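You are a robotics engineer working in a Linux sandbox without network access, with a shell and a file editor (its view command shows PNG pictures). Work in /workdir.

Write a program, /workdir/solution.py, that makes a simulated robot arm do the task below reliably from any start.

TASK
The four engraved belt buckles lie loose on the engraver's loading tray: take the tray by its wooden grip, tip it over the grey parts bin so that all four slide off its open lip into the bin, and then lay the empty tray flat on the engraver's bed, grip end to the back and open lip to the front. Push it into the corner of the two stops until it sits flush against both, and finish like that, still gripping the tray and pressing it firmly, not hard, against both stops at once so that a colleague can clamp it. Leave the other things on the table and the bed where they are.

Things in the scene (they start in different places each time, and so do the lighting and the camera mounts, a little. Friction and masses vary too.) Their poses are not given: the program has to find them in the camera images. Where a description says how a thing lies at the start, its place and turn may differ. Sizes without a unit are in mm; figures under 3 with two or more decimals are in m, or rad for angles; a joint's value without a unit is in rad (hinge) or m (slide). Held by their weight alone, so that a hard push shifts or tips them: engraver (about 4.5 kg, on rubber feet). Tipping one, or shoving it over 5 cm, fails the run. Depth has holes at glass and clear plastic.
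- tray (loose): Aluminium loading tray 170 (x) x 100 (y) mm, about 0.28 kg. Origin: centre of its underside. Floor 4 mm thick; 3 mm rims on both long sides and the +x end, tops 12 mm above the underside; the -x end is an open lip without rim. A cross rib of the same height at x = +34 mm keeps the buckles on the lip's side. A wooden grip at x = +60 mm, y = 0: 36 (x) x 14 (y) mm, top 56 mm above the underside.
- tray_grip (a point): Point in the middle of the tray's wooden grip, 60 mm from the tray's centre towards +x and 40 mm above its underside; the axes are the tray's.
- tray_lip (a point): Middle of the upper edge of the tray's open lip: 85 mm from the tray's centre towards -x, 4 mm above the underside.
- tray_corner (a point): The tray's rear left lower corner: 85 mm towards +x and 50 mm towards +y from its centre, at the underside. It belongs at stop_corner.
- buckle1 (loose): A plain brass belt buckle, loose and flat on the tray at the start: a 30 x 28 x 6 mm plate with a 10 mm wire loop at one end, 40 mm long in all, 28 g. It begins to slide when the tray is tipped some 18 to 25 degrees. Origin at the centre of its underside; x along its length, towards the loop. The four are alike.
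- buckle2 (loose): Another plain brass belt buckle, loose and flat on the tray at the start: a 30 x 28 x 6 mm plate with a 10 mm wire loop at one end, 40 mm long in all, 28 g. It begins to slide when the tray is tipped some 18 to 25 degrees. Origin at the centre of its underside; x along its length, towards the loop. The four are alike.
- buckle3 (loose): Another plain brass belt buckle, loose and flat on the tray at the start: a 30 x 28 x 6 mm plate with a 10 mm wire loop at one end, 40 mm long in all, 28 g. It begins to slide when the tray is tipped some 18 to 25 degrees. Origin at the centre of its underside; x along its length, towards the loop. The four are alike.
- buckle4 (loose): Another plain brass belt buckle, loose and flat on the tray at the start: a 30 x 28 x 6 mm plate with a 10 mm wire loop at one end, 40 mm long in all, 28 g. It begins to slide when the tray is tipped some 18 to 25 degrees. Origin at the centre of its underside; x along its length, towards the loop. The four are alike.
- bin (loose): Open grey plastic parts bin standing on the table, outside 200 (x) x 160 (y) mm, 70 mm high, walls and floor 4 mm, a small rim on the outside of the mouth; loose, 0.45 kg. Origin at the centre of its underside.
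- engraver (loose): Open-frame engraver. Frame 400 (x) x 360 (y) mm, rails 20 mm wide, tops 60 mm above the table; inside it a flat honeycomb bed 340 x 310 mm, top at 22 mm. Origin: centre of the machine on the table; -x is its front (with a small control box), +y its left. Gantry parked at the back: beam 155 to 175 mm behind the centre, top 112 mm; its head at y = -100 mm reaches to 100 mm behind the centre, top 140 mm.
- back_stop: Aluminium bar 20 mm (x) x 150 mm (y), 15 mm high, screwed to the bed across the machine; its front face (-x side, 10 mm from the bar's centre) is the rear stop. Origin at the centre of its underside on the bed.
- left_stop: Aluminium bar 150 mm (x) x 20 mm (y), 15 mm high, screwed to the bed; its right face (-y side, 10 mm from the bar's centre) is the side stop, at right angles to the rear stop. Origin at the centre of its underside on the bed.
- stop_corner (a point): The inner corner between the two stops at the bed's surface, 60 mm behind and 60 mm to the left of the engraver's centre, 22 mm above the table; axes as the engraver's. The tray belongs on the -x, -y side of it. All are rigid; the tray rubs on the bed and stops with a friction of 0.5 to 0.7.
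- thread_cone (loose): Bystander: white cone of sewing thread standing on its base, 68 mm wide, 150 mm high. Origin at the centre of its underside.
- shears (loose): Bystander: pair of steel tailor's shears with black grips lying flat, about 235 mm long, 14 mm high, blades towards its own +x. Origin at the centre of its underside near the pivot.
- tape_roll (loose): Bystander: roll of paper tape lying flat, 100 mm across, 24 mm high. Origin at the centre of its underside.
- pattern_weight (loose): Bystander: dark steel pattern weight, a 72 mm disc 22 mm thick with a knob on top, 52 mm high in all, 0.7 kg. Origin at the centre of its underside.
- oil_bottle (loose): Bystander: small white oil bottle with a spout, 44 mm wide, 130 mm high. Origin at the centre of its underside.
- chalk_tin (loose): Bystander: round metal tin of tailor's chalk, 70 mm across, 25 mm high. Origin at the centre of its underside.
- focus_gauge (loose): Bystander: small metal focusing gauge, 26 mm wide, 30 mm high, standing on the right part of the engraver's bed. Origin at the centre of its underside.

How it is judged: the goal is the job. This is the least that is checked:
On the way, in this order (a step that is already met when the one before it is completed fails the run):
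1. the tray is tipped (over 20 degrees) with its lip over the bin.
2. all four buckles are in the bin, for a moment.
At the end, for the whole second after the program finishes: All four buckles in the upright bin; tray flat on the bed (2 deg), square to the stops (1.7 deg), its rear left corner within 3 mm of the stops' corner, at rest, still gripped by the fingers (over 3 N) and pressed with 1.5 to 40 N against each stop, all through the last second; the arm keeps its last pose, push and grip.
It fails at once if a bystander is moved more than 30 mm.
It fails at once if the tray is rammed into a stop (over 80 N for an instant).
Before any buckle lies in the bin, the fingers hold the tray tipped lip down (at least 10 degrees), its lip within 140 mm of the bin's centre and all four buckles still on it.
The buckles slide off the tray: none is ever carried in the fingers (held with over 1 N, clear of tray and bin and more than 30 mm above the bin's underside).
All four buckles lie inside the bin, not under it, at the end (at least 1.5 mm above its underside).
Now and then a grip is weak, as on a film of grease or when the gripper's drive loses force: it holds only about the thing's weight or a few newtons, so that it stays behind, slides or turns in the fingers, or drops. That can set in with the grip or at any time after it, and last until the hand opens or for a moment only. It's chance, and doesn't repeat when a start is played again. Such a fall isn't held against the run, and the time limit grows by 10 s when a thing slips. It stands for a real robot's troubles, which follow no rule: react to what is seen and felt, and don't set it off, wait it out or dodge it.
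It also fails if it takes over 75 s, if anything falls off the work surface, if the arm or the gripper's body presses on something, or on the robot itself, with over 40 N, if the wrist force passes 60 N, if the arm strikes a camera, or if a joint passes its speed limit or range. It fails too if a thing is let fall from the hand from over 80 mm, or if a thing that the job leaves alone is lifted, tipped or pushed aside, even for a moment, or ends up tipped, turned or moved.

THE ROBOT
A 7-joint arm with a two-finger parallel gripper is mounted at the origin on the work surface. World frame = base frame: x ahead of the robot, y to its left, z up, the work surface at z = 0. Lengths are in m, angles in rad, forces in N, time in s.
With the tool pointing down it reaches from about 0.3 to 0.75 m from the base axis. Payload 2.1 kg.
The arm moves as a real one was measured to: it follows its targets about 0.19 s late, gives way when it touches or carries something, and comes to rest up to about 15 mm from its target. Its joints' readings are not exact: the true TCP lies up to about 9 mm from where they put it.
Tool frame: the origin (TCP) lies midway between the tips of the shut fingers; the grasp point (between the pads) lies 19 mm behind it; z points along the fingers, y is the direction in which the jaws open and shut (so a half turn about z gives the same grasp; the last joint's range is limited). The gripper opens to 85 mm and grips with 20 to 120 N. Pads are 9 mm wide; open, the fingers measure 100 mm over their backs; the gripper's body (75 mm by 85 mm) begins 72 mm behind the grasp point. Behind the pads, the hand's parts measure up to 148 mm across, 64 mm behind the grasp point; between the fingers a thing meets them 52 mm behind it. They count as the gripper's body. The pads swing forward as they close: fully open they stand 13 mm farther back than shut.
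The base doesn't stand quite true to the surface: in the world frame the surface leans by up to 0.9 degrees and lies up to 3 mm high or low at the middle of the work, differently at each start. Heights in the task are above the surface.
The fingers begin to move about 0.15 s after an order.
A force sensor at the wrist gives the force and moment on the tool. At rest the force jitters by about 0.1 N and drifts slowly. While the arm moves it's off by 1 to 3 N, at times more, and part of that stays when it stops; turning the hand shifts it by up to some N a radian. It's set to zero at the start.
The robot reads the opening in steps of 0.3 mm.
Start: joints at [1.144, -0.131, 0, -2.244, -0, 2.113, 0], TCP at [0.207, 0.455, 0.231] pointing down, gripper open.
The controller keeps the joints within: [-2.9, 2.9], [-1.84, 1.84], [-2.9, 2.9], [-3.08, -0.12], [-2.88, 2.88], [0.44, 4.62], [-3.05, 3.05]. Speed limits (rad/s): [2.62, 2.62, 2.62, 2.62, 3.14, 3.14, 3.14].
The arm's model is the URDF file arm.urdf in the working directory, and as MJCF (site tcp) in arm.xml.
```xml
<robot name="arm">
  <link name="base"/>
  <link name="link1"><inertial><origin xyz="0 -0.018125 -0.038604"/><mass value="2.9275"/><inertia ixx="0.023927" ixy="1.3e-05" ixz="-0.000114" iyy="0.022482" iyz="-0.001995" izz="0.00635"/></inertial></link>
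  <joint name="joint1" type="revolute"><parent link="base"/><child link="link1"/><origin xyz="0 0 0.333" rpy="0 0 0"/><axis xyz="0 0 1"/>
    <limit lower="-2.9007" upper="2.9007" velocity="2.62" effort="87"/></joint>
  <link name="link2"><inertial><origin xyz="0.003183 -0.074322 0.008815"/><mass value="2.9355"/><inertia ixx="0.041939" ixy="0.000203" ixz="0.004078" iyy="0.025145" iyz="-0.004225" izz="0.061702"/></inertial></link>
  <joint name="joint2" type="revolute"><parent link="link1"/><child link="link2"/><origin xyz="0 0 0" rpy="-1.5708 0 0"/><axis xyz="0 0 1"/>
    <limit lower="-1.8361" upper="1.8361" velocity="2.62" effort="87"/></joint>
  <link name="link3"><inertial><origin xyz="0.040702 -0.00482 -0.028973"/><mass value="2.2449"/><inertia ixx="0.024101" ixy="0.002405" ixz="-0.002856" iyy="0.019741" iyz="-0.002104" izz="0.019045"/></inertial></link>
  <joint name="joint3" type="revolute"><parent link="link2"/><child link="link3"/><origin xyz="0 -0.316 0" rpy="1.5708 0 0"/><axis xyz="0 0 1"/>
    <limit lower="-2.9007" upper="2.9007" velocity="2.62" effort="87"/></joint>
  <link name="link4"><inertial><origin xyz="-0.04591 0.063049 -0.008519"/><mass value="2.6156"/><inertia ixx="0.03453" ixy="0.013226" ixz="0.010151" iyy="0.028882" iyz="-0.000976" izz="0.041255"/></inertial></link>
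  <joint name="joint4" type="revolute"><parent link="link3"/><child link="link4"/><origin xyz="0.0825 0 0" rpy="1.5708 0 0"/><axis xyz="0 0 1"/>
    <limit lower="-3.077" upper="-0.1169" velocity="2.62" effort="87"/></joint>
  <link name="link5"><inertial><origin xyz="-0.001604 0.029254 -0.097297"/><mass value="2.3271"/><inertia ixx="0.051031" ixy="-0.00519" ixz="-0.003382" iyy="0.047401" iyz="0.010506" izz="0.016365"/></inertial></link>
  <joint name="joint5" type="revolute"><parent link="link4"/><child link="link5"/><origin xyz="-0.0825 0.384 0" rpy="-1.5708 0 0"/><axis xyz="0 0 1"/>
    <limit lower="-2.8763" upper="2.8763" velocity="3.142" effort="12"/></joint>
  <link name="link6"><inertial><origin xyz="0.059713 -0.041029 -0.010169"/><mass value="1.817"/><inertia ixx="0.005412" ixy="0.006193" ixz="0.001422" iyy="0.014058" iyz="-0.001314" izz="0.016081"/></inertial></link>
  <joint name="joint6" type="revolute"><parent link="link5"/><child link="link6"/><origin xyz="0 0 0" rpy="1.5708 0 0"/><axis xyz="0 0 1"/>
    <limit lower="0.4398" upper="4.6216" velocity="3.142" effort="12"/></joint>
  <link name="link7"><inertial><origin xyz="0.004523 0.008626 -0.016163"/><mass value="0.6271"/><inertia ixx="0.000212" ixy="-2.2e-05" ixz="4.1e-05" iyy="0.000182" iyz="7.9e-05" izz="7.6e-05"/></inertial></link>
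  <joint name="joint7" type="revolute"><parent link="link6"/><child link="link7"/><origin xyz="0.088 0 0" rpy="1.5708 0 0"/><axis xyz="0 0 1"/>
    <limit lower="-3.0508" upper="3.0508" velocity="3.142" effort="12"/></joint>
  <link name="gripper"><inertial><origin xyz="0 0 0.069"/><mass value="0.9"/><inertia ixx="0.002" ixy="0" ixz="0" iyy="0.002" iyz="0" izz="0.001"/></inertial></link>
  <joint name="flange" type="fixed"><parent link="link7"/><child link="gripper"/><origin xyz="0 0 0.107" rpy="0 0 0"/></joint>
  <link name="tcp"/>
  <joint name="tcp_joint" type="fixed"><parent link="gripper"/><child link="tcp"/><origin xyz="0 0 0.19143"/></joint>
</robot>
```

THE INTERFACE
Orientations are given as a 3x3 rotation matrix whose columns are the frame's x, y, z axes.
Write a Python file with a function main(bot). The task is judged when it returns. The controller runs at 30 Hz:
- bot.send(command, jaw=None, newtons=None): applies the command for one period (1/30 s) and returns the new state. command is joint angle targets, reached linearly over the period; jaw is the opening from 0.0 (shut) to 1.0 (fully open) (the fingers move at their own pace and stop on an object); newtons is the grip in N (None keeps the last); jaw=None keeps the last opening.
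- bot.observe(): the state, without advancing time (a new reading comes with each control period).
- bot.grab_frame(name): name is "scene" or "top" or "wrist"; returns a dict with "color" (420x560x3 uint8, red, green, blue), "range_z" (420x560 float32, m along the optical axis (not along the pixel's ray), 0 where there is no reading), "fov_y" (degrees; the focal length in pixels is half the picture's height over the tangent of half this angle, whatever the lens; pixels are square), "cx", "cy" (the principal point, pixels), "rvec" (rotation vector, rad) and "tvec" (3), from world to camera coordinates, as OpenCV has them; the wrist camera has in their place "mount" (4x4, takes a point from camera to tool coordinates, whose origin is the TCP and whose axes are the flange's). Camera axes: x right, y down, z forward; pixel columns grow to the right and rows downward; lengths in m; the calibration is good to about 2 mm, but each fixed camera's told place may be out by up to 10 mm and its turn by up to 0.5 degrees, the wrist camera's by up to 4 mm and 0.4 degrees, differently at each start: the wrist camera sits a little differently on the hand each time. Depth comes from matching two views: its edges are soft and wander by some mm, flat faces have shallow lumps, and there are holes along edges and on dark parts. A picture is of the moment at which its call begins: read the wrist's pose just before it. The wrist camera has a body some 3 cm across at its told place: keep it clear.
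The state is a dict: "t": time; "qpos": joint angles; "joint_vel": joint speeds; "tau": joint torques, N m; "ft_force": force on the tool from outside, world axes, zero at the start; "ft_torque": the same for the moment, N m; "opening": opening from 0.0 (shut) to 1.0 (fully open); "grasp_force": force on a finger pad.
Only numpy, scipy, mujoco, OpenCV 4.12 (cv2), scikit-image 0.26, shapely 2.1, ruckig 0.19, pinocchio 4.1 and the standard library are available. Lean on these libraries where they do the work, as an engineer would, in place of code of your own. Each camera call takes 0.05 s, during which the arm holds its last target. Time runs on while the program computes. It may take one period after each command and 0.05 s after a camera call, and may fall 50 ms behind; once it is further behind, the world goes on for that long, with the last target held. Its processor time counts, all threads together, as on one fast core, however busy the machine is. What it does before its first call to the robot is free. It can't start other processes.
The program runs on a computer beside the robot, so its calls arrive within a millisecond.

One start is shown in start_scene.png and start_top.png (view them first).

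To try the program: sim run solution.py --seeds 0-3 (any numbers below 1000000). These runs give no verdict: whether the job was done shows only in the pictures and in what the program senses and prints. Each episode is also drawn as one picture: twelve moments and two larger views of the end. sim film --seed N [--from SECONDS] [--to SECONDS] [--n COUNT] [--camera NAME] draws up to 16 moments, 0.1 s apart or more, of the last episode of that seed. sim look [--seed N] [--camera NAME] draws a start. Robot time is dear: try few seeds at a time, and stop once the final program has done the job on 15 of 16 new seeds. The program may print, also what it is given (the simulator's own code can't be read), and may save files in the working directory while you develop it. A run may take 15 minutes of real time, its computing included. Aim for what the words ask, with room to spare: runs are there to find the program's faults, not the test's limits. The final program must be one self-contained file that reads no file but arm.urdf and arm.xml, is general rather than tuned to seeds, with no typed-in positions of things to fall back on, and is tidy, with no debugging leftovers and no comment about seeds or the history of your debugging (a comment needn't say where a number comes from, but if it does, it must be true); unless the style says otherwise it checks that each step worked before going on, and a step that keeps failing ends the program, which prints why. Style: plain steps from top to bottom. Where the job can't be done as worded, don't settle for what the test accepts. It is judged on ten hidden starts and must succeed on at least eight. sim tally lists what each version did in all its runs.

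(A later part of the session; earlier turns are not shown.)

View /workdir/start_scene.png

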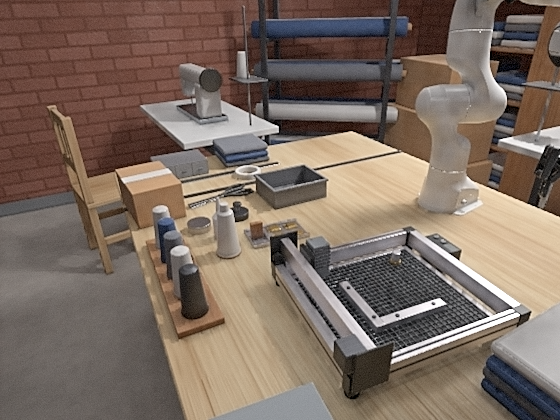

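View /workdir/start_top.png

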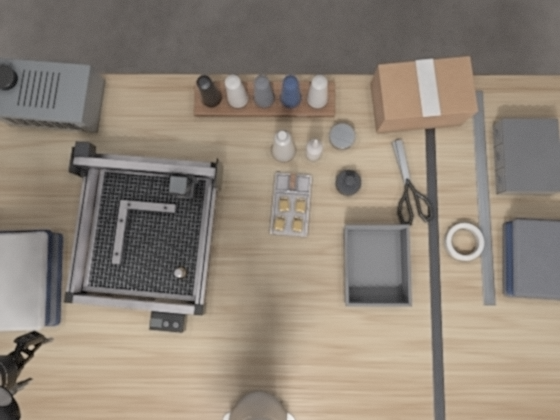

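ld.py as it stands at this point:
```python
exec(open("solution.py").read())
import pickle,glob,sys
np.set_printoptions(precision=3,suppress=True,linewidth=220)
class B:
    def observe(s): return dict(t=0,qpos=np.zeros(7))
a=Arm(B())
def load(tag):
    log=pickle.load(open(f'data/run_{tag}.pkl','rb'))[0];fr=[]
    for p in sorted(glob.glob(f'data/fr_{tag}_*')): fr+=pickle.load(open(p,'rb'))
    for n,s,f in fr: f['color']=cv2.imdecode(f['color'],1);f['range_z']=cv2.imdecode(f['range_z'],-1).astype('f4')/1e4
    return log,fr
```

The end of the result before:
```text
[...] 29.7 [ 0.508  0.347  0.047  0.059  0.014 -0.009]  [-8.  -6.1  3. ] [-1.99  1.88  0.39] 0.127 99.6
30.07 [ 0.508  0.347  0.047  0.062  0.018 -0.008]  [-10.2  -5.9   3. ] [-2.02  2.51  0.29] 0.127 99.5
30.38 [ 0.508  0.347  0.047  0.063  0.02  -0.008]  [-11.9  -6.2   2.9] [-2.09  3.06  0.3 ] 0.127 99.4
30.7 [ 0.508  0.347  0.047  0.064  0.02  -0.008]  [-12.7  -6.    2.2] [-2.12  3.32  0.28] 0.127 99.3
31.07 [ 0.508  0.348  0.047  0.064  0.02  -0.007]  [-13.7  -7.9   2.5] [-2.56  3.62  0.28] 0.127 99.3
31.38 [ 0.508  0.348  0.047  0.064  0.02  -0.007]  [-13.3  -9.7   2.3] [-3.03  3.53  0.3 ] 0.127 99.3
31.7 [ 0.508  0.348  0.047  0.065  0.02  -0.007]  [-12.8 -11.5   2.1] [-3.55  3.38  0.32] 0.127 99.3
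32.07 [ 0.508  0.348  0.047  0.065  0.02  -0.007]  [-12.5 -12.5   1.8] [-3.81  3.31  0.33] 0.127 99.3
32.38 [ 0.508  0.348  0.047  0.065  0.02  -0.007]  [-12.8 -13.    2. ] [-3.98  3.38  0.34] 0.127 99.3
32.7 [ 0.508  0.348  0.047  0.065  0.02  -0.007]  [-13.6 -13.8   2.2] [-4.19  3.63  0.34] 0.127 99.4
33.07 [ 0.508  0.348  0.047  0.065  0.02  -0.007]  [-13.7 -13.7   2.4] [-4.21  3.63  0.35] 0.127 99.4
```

```bash
cd /workdir; cat > tilt.py <<'E'
from ld import *
def tilt(s,f):
    class A: state=s;tool=a.fk(s['qpos']);look=lambda s,stride:View(f,A.tool,stride)
    h=Hold(A());h.sense();h.sense();v=View(f,A.tool);x,y,z=v.within(h.tray)
    def pl(m,t):
        P=np.c_[x[m],y[m],np.ones(m.sum())];zz=z[m];k=abs(zz-np.median(zz))<.003
        for _ in range(4): c=np.linalg.lstsq(P[k],zz[k],rcond=None)[0];k=abs(P@c-zz)<t
        return c
    fl=pl(box(x,y,.04,.04,-.015)&(z<.008),.001)
    st=pl(box(x,y,.06,.005,.01,.06)&(z>.009)&(z<.022),.001)
    tops=[np.percentile(z[box(x,y,.04,.008,0,yy)&(z<.006)],90) for yy in(-.066,.092)]
    def edge(m,xs):
        return np.array([np.percentile(y[m&(abs(x-x0)<.01)],99) for x0 in xs])
    xs=np.array([-.03,-.01,.01,.03,.05,.07]);o=edge((z>.011)&(z<.02)&(y<.09),xs);r=-np.array([np.percentile(-0+y[(z>.009)&(z<.016)&(y>-.065)&(y<-.03)&(abs(x-x0)<.01)],50) for x0 in xs])
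    return 'pitch %.2f roll(stop) %.2f roll(bed) %.2f stop top %.1f  width %.1f yaw %.2f'%(np.degrees(st[0]-fl[0]),-np.degrees(st[1]-fl[1]),-np.degrees((tops[1]-tops[0])/.158-fl[1]),1e3*(st@(0,.06,1)),1e3*(o+r).mean(),np.degrees(np.polyfit(xs,o+r,1)[0]))
for tag in sys.argv[1:]:
    log,fr=load(tag);w=[x for x in fr if x[0]=='wrist']
    for k in ([-1] if len(sys.argv)>4 else [-24,-18,-12,-6,-1]): print(tag,round(w[k][1]['t'],1),tilt(*w[k][1:]))
E
python tilt.py 83109 95431 106045
```

```text
83109 26.2 pitch 0.01 roll(stop) -0.05 roll(bed) -0.13 stop top 15.3  width 119.4 yaw -1.35
83109 27.7 pitch -0.05 roll(stop) -0.51 roll(bed) -0.51 stop top 15.4  width 118.1 yaw -0.06
83109 29.2 pitch 0.61 roll(stop) -0.36 roll(bed) -0.71 stop top 14.5  width 117.9 yaw 0.40
83109 30.7 pitch 0.77 roll(stop) -1.04 roll(bed) -0.78 stop top 14.4  width 117.8 yaw 0.22
83109 31.9 pitch 0.76 roll(stop) -0.75 roll(bed) -0.81 stop top 14.4  width 117.6 yaw 0.21
95431 27.4 pitch 0.03 roll(stop) -0.70 roll(bed) -0.18 stop top 15.3  width 118.6 yaw -1.04
95431 28.9 pitch 0.03 roll(stop) -0.69 roll(bed) -0.57 stop top 15.3  width 117.8 yaw 0.01
95431 30.4 pitch 0.62 roll(stop) -0.68 roll(bed) -0.66 stop top 14.3  width 117.4 yaw 0.17
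95431 31.9 pitch 0.77 roll(stop) -0.80 roll(bed) -0.66 stop top 14.2  width 117.4 yaw 0.46
95431 33.2 pitch 0.79 roll(stop) -0.72 roll(bed) -0.67 stop top 14.3  width 117.4 yaw 0.36
106045 22.2 pitch -0.07 roll(stop) -26.11 roll(bed) -0.40 stop top 13.1  width 127.8 yaw -0.03
106045 23.9 pitch 0.04 roll(stop) -0.57 roll(bed) -0.19 stop top 15.1  width 117.3 yaw 0.18
106045 25.6 pitch 0.09 roll(stop) -0.77 roll(bed) -0.45 stop top 14.9  width 117.2 yaw 0.00
106045 27.3 pitch 0.65 roll(stop) -1.54 roll(bed) -0.61 stop top 14.3  width 117.1 yaw 0.21
106045 28.7 pitch 0.60 roll(stop) -0.90 roll(bed) -0.60 stop top 14.3  width 117.1 yaw 0.29
```

```bash
cd /workdir; cat > t9.py <<'E'
from ld import *
log=pickle.load(open(f'data/run_{sys.argv[1]}.pkl','rb'))[0]
for q,s in [l for l in log if l[1]['t']>float(sys.argv[2])][::10]:
    T=a.fk(s['qpos'])@DOWN;C=a.fk(q)@DOWN
    print(round(s['t'],2),coords(T)[3:],coords(inv(T)@C),q-s['qpos'],s['ft_force'].round(1),s['ft_torque'].round(2),s['tau'].round(1))
E
python t9.py 95431 24.5
```

```text
24.53 [ 0.071  0.011 -0.01 ] [ 0.     0.005  0.004  0.01  -0.008  0.02 ] [ 0.014 -0.01  -0.013 -0.009  0.029  0.016 -0.029] [-0.7  1.3 -2.3] [ 0.07 -0.17 -0.  ] [  1.1 -42.6   0.7  21.1   1.5   3.1  -0.4]
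24.92 [ 0.075  0.01  -0.007] [ 0.     0.004 -0.002  0.008 -0.007  0.026] [ 0.013  0.    -0.014 -0.013  0.039  0.031 -0.037] [-0.6  1.2 -2. ] [ 0.06 -0.17 -0.03] [  0.6 -41.5   0.3  20.4   1.8   3.1  -0.4]
25.35 [ 0.076  0.012 -0.001] [ 0.001  0.004 -0.002  0.007 -0.007  0.023] [ 0.014 -0.    -0.014 -0.01   0.036  0.028 -0.033] [-1.1  0.8  0.4] [0.01 0.07 0.  ] [  0.8 -41.    0.4  20.    1.7   3.2  -0.4]
25.78 [0.076 0.012 0.001] [-0.001  0.005 -0.004  0.006 -0.012  0.018] [ 0.022  0.002 -0.018 -0.017  0.028  0.038 -0.022] [-2.4 -0.3  4.5] [-0.38  0.44 -0.01] [  1.2 -40.2   0.5  19.1   1.6   3.3  -0.3]
26.17 [0.082 0.007 0.002] [-0.001  0.009 -0.003 -0.001 -0.008  0.015] [ 0.026  0.007 -0.015 -0.004  0.024  0.026 -0.004] [-0.2  0.8  0.8] [-0.22 -0.05  0.04] [  1.7 -40.6   0.9  19.6   1.6   3.2   0. ]
26.6 [0.092 0.006 0.001] [ 0.003  0.012 -0.005 -0.014 -0.005  0.013] [ 0.025  0.024 -0.013  0.02   0.022  0.015  0.009] [0.5 0.2 1.4] [-0.24 -0.12  0.05] [  1.8 -39.7   1.   20.6   1.6   2.9   0.3]
27.03 [0.096 0.004 0.002] [ 0.004  0.014 -0.005 -0.022 -0.002  0.009] [ 0.027  0.031 -0.013  0.034  0.02   0.004  0.022] [-0.8 -4.   5.2] [-1.65  0.28  0.1 ] [  1.9 -39.6   1.3  21.1   1.5   2.7   0.5]
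27.42 [ 0.089  0.003 -0.   ] [ 0.002  0.02  -0.002 -0.022  0.001  0.012] [ 0.029  0.029 -0.007  0.041  0.021 -0.006  0.03 ] [-0.9 -4.4  3.2] [-1.5   0.36  0.11] [  3.6 -40.4   2.9  22.3   1.5   2.8   0.5]
27.85 [ 0.076  0.006 -0.004] [ 0.002  0.023 -0.002 -0.017 -0.001  0.017] [ 0.029  0.032 -0.003  0.045  0.023 -0.004  0.027] [-0.5 -6.   2.4] [-1.98  0.1   0.09] [  4.5 -40.7   3.8  22.8   1.6   2.9   0.4]
28.28 [ 0.073  0.009 -0.007] [ 0.008  0.022 -0.001 -0.02  -0.006  0.024] [ 0.021  0.038 -0.003  0.055  0.028  0.001  0.017] [-3.1 -5.9  2.6] [-1.87  0.67  0.13] [  3.2 -41.    2.8  23.6   1.9   3.3   0.5]
28.67 [ 0.071  0.009 -0.007] [ 0.013  0.021 -0.    -0.022 -0.009  0.031] [ 0.013  0.042 -0.002  0.063  0.033  0.003  0.01 ] [-3.6 -5.3  2. ] [-1.81  0.84  0.14] [  2.4 -41.5   2.4  24.    2.1   3.5   0.5]
29.1 [ 0.067  0.006 -0.008] [ 0.014  0.021 -0.    -0.019 -0.004  0.037] [ 0.004  0.043  0.005  0.066  0.04   0.001 -0.003] [-3.6 -5.4  2.2] [-1.86  0.94  0.25] [  1.8 -42.1   2.3  24.1   2.3   3.5   0.3]
29.53 [ 0.06   0.013 -0.01 ] [ 0.018  0.021  0.001 -0.01  -0.016  0.045] [-0.002  0.044  0.007  0.067  0.041  0.014 -0.016] [-7.2 -6.1  2.8] [-1.96  1.71  0.37] [  0.6 -42.7   1.7  25.4   2.4   4.2  -0. ]
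29.92 [ 0.06   0.016 -0.008] [ 0.025  0.021  0.003 -0.005 -0.028  0.05 ] [-0.007  0.049  0.007  0.076  0.039  0.022 -0.025] [-9.5 -5.9  2.8] [-2.02  2.25  0.34] [ -0.2 -43.2   1.   26.3   2.2   4.6  -0.1]
30.35 [ 0.063  0.02  -0.008] [ 0.032  0.021  0.005 -0.005 -0.044  0.053] [-0.008  0.051  0.004  0.081  0.033  0.034 -0.025] [-11.7  -6.1   3. ] [-2.11  2.98  0.28] [ -0.9 -44.    0.3  27.5   2.    5.2  -0.2]
30.78 [ 0.064  0.02  -0.008] [ 0.035  0.024  0.007 -0.005 -0.055  0.056] [-0.005  0.053  0.003  0.086  0.029  0.042 -0.02 ] [-13.2  -6.6   2.5] [-2.27  3.5   0.27] [ -0.7 -44.6   0.2  28.6   1.8   5.9  -0.2]
31.17 [ 0.064  0.02  -0.007] [ 0.036  0.031  0.009 -0.005 -0.067  0.059] [ 0.005  0.054  0.003  0.09   0.023  0.052 -0.006] [-13.3  -8.4   2.4] [-2.73  3.57  0.28] [  0.9 -45.1   1.4  29.4   1.6   6.4  -0. ]
31.6 [ 0.064  0.02  -0.007] [ 0.036  0.037  0.01  -0.007 -0.078  0.064] [0.014 0.056 0.003 0.091 0.02  0.065 0.007] [-12.9 -10.8   2.2] [-3.38  3.44  0.34] [  2.6 -45.5   2.7  29.8   1.5   7.    0.1]
32.03 [ 0.065  0.02  -0.007] [ 0.038  0.04   0.01  -0.013 -0.089  0.068] [0.019 0.056 0.001 0.089 0.016 0.078 0.019] [-12.4 -12.5   1.9] [-3.8   3.29  0.35] [  3.5 -45.8   3.3  30.2   1.4   7.6   0.3]
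32.42 [ 0.065  0.02  -0.007] [ 0.04   0.042  0.011 -0.019 -0.1    0.072] [ 0.022  0.054 -0.     0.083  0.012  0.094  0.028] [-12.9 -13.2   1.9] [-4.01  3.44  0.34] [  3.7 -46.    3.3  30.2   1.3   8.1   0.5]
32.85 [ 0.065  0.02  -0.007] [ 0.04   0.042  0.011 -0.02  -0.102  0.073] [ 0.022  0.053 -0.     0.081  0.012  0.097  0.03 ] [-13.6 -13.9   2.3] [-4.19  3.63  0.34] [  3.8 -46.1   3.2  30.2   1.3   8.3   0.6]
33.28 [ 0.065  0.02  -0.007] [ 0.04   0.042  0.011 -0.02  -0.102  0.073] [ 0.022  0.053 -0.     0.081  0.012  0.097  0.03 ] [-13.7 -13.7   2.4] [-4.19  3.62  0.32] [  3.8 -46.1   3.3  30.2   1.3   8.4   0.5]
```

```bash
cd /workdir; cat > id2.py <<'E'
from ld import *
def J(q):
    a.fk(q);mujoco.mj_comPos(a.model,a.data);j=np.zeros((6,7));mujoco.mj_jacSite(a.model,a.data,j[:3],j[3:],0);return j
A=[];Bv=[];qs=[]
for p in glob.glob('data/run_*'):
    log=pickle.load(open(p,'rb'))[0];L=log[-230:];qs.append(L[-1][1]['qpos'])
    rows=[];b=[]
    for q,s in L:
        j=J(s['qpos']);a.data.qvel[:]=0;mujoco.mj_forward(a.model,a.data);e=q-s['qpos']
        rows.append(np.c_[np.diag(e),j[:3].T@j[:3]@e,j[3:].T@j[3:]@e]);b.append(s['tau']-a.data.qfrc_bias)
    rows=np.array(rows);b=np.array(b);A.append((rows-rows.mean(0)).reshape(-1,9));Bv.append((b-b.mean(0)).ravel())
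A=np.vstack(A);Bv=np.hstack(Bv);x=np.linalg.lstsq(A,Bv,rcond=None)[0];print(x,(A@x-Bv).std(),Bv.std())
for q in qs:
    j=J(q);K=np.diag(x[:7])+x[7]*j[:3].T@j[:3]+x[8]*j[3:].T@j[3:];C=j@np.linalg.solve(K,j.T)
    print((C[:,:3].T*1e3).round(2).tolist())
E
python id2.py
```

```text
[ 59.974  44.605  40.858  14.855  37.123  23.816  17.338 285.397  -5.946] 0.30139297755868616 1.7113616356781751
[[2.68, -0.22, 0.84, 1.74, -5.23, -2.63], [-0.22, 3.03, 0.4, 2.26, -1.78, 5.65], [0.84, 0.4, 2.43, 1.15, -2.39, 0.01]]
[[2.8, -0.2, 0.77, 2.21, -4.43, -4.05], [-0.2, 2.96, 0.53, 2.67, -2.24, 5.94], [0.77, 0.53, 2.29, 1.53, -2.2, 0.01]]
[[2.74, -0.2, 0.84, 1.9, -4.96, -3.14], [-0.2, 3.02, 0.43, 2.2, -1.92, 6.14], [0.84, 0.43, 2.33, 1.23, -2.37, -0.0]]
[[2.76, -0.21, 0.8, 2.04, -4.76, -3.51], [-0.21, 2.98, 0.48, 2.45, -2.1, 5.95], [0.8, 0.48, 2.35, 1.4, -2.33, 0.03]]
[[2.79, -0.19, 0.81, 2.26, -4.31, -4.26], [-0.19, 2.96, 0.53, 2.3, -2.26, 6.56], [0.81, 0.53, 2.22, 1.54, -2.34, -0.03]]
[[2.88, -0.13, 0.7, 1.91, -5.5, -3.24], [-0.13, 3.0, 0.43, 3.4, -2.0, 5.39], [0.7, 0.43, 2.36, 1.22, -1.96, 0.07]]
[[2.75, -0.2, 0.82, 1.97, -4.85, -3.39], [-0.2, 2.99, 0.46, 2.27, -2.05, 6.16], [0.82, 0.46, 2.34, 1.35, -2.37, 0.04]]
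```

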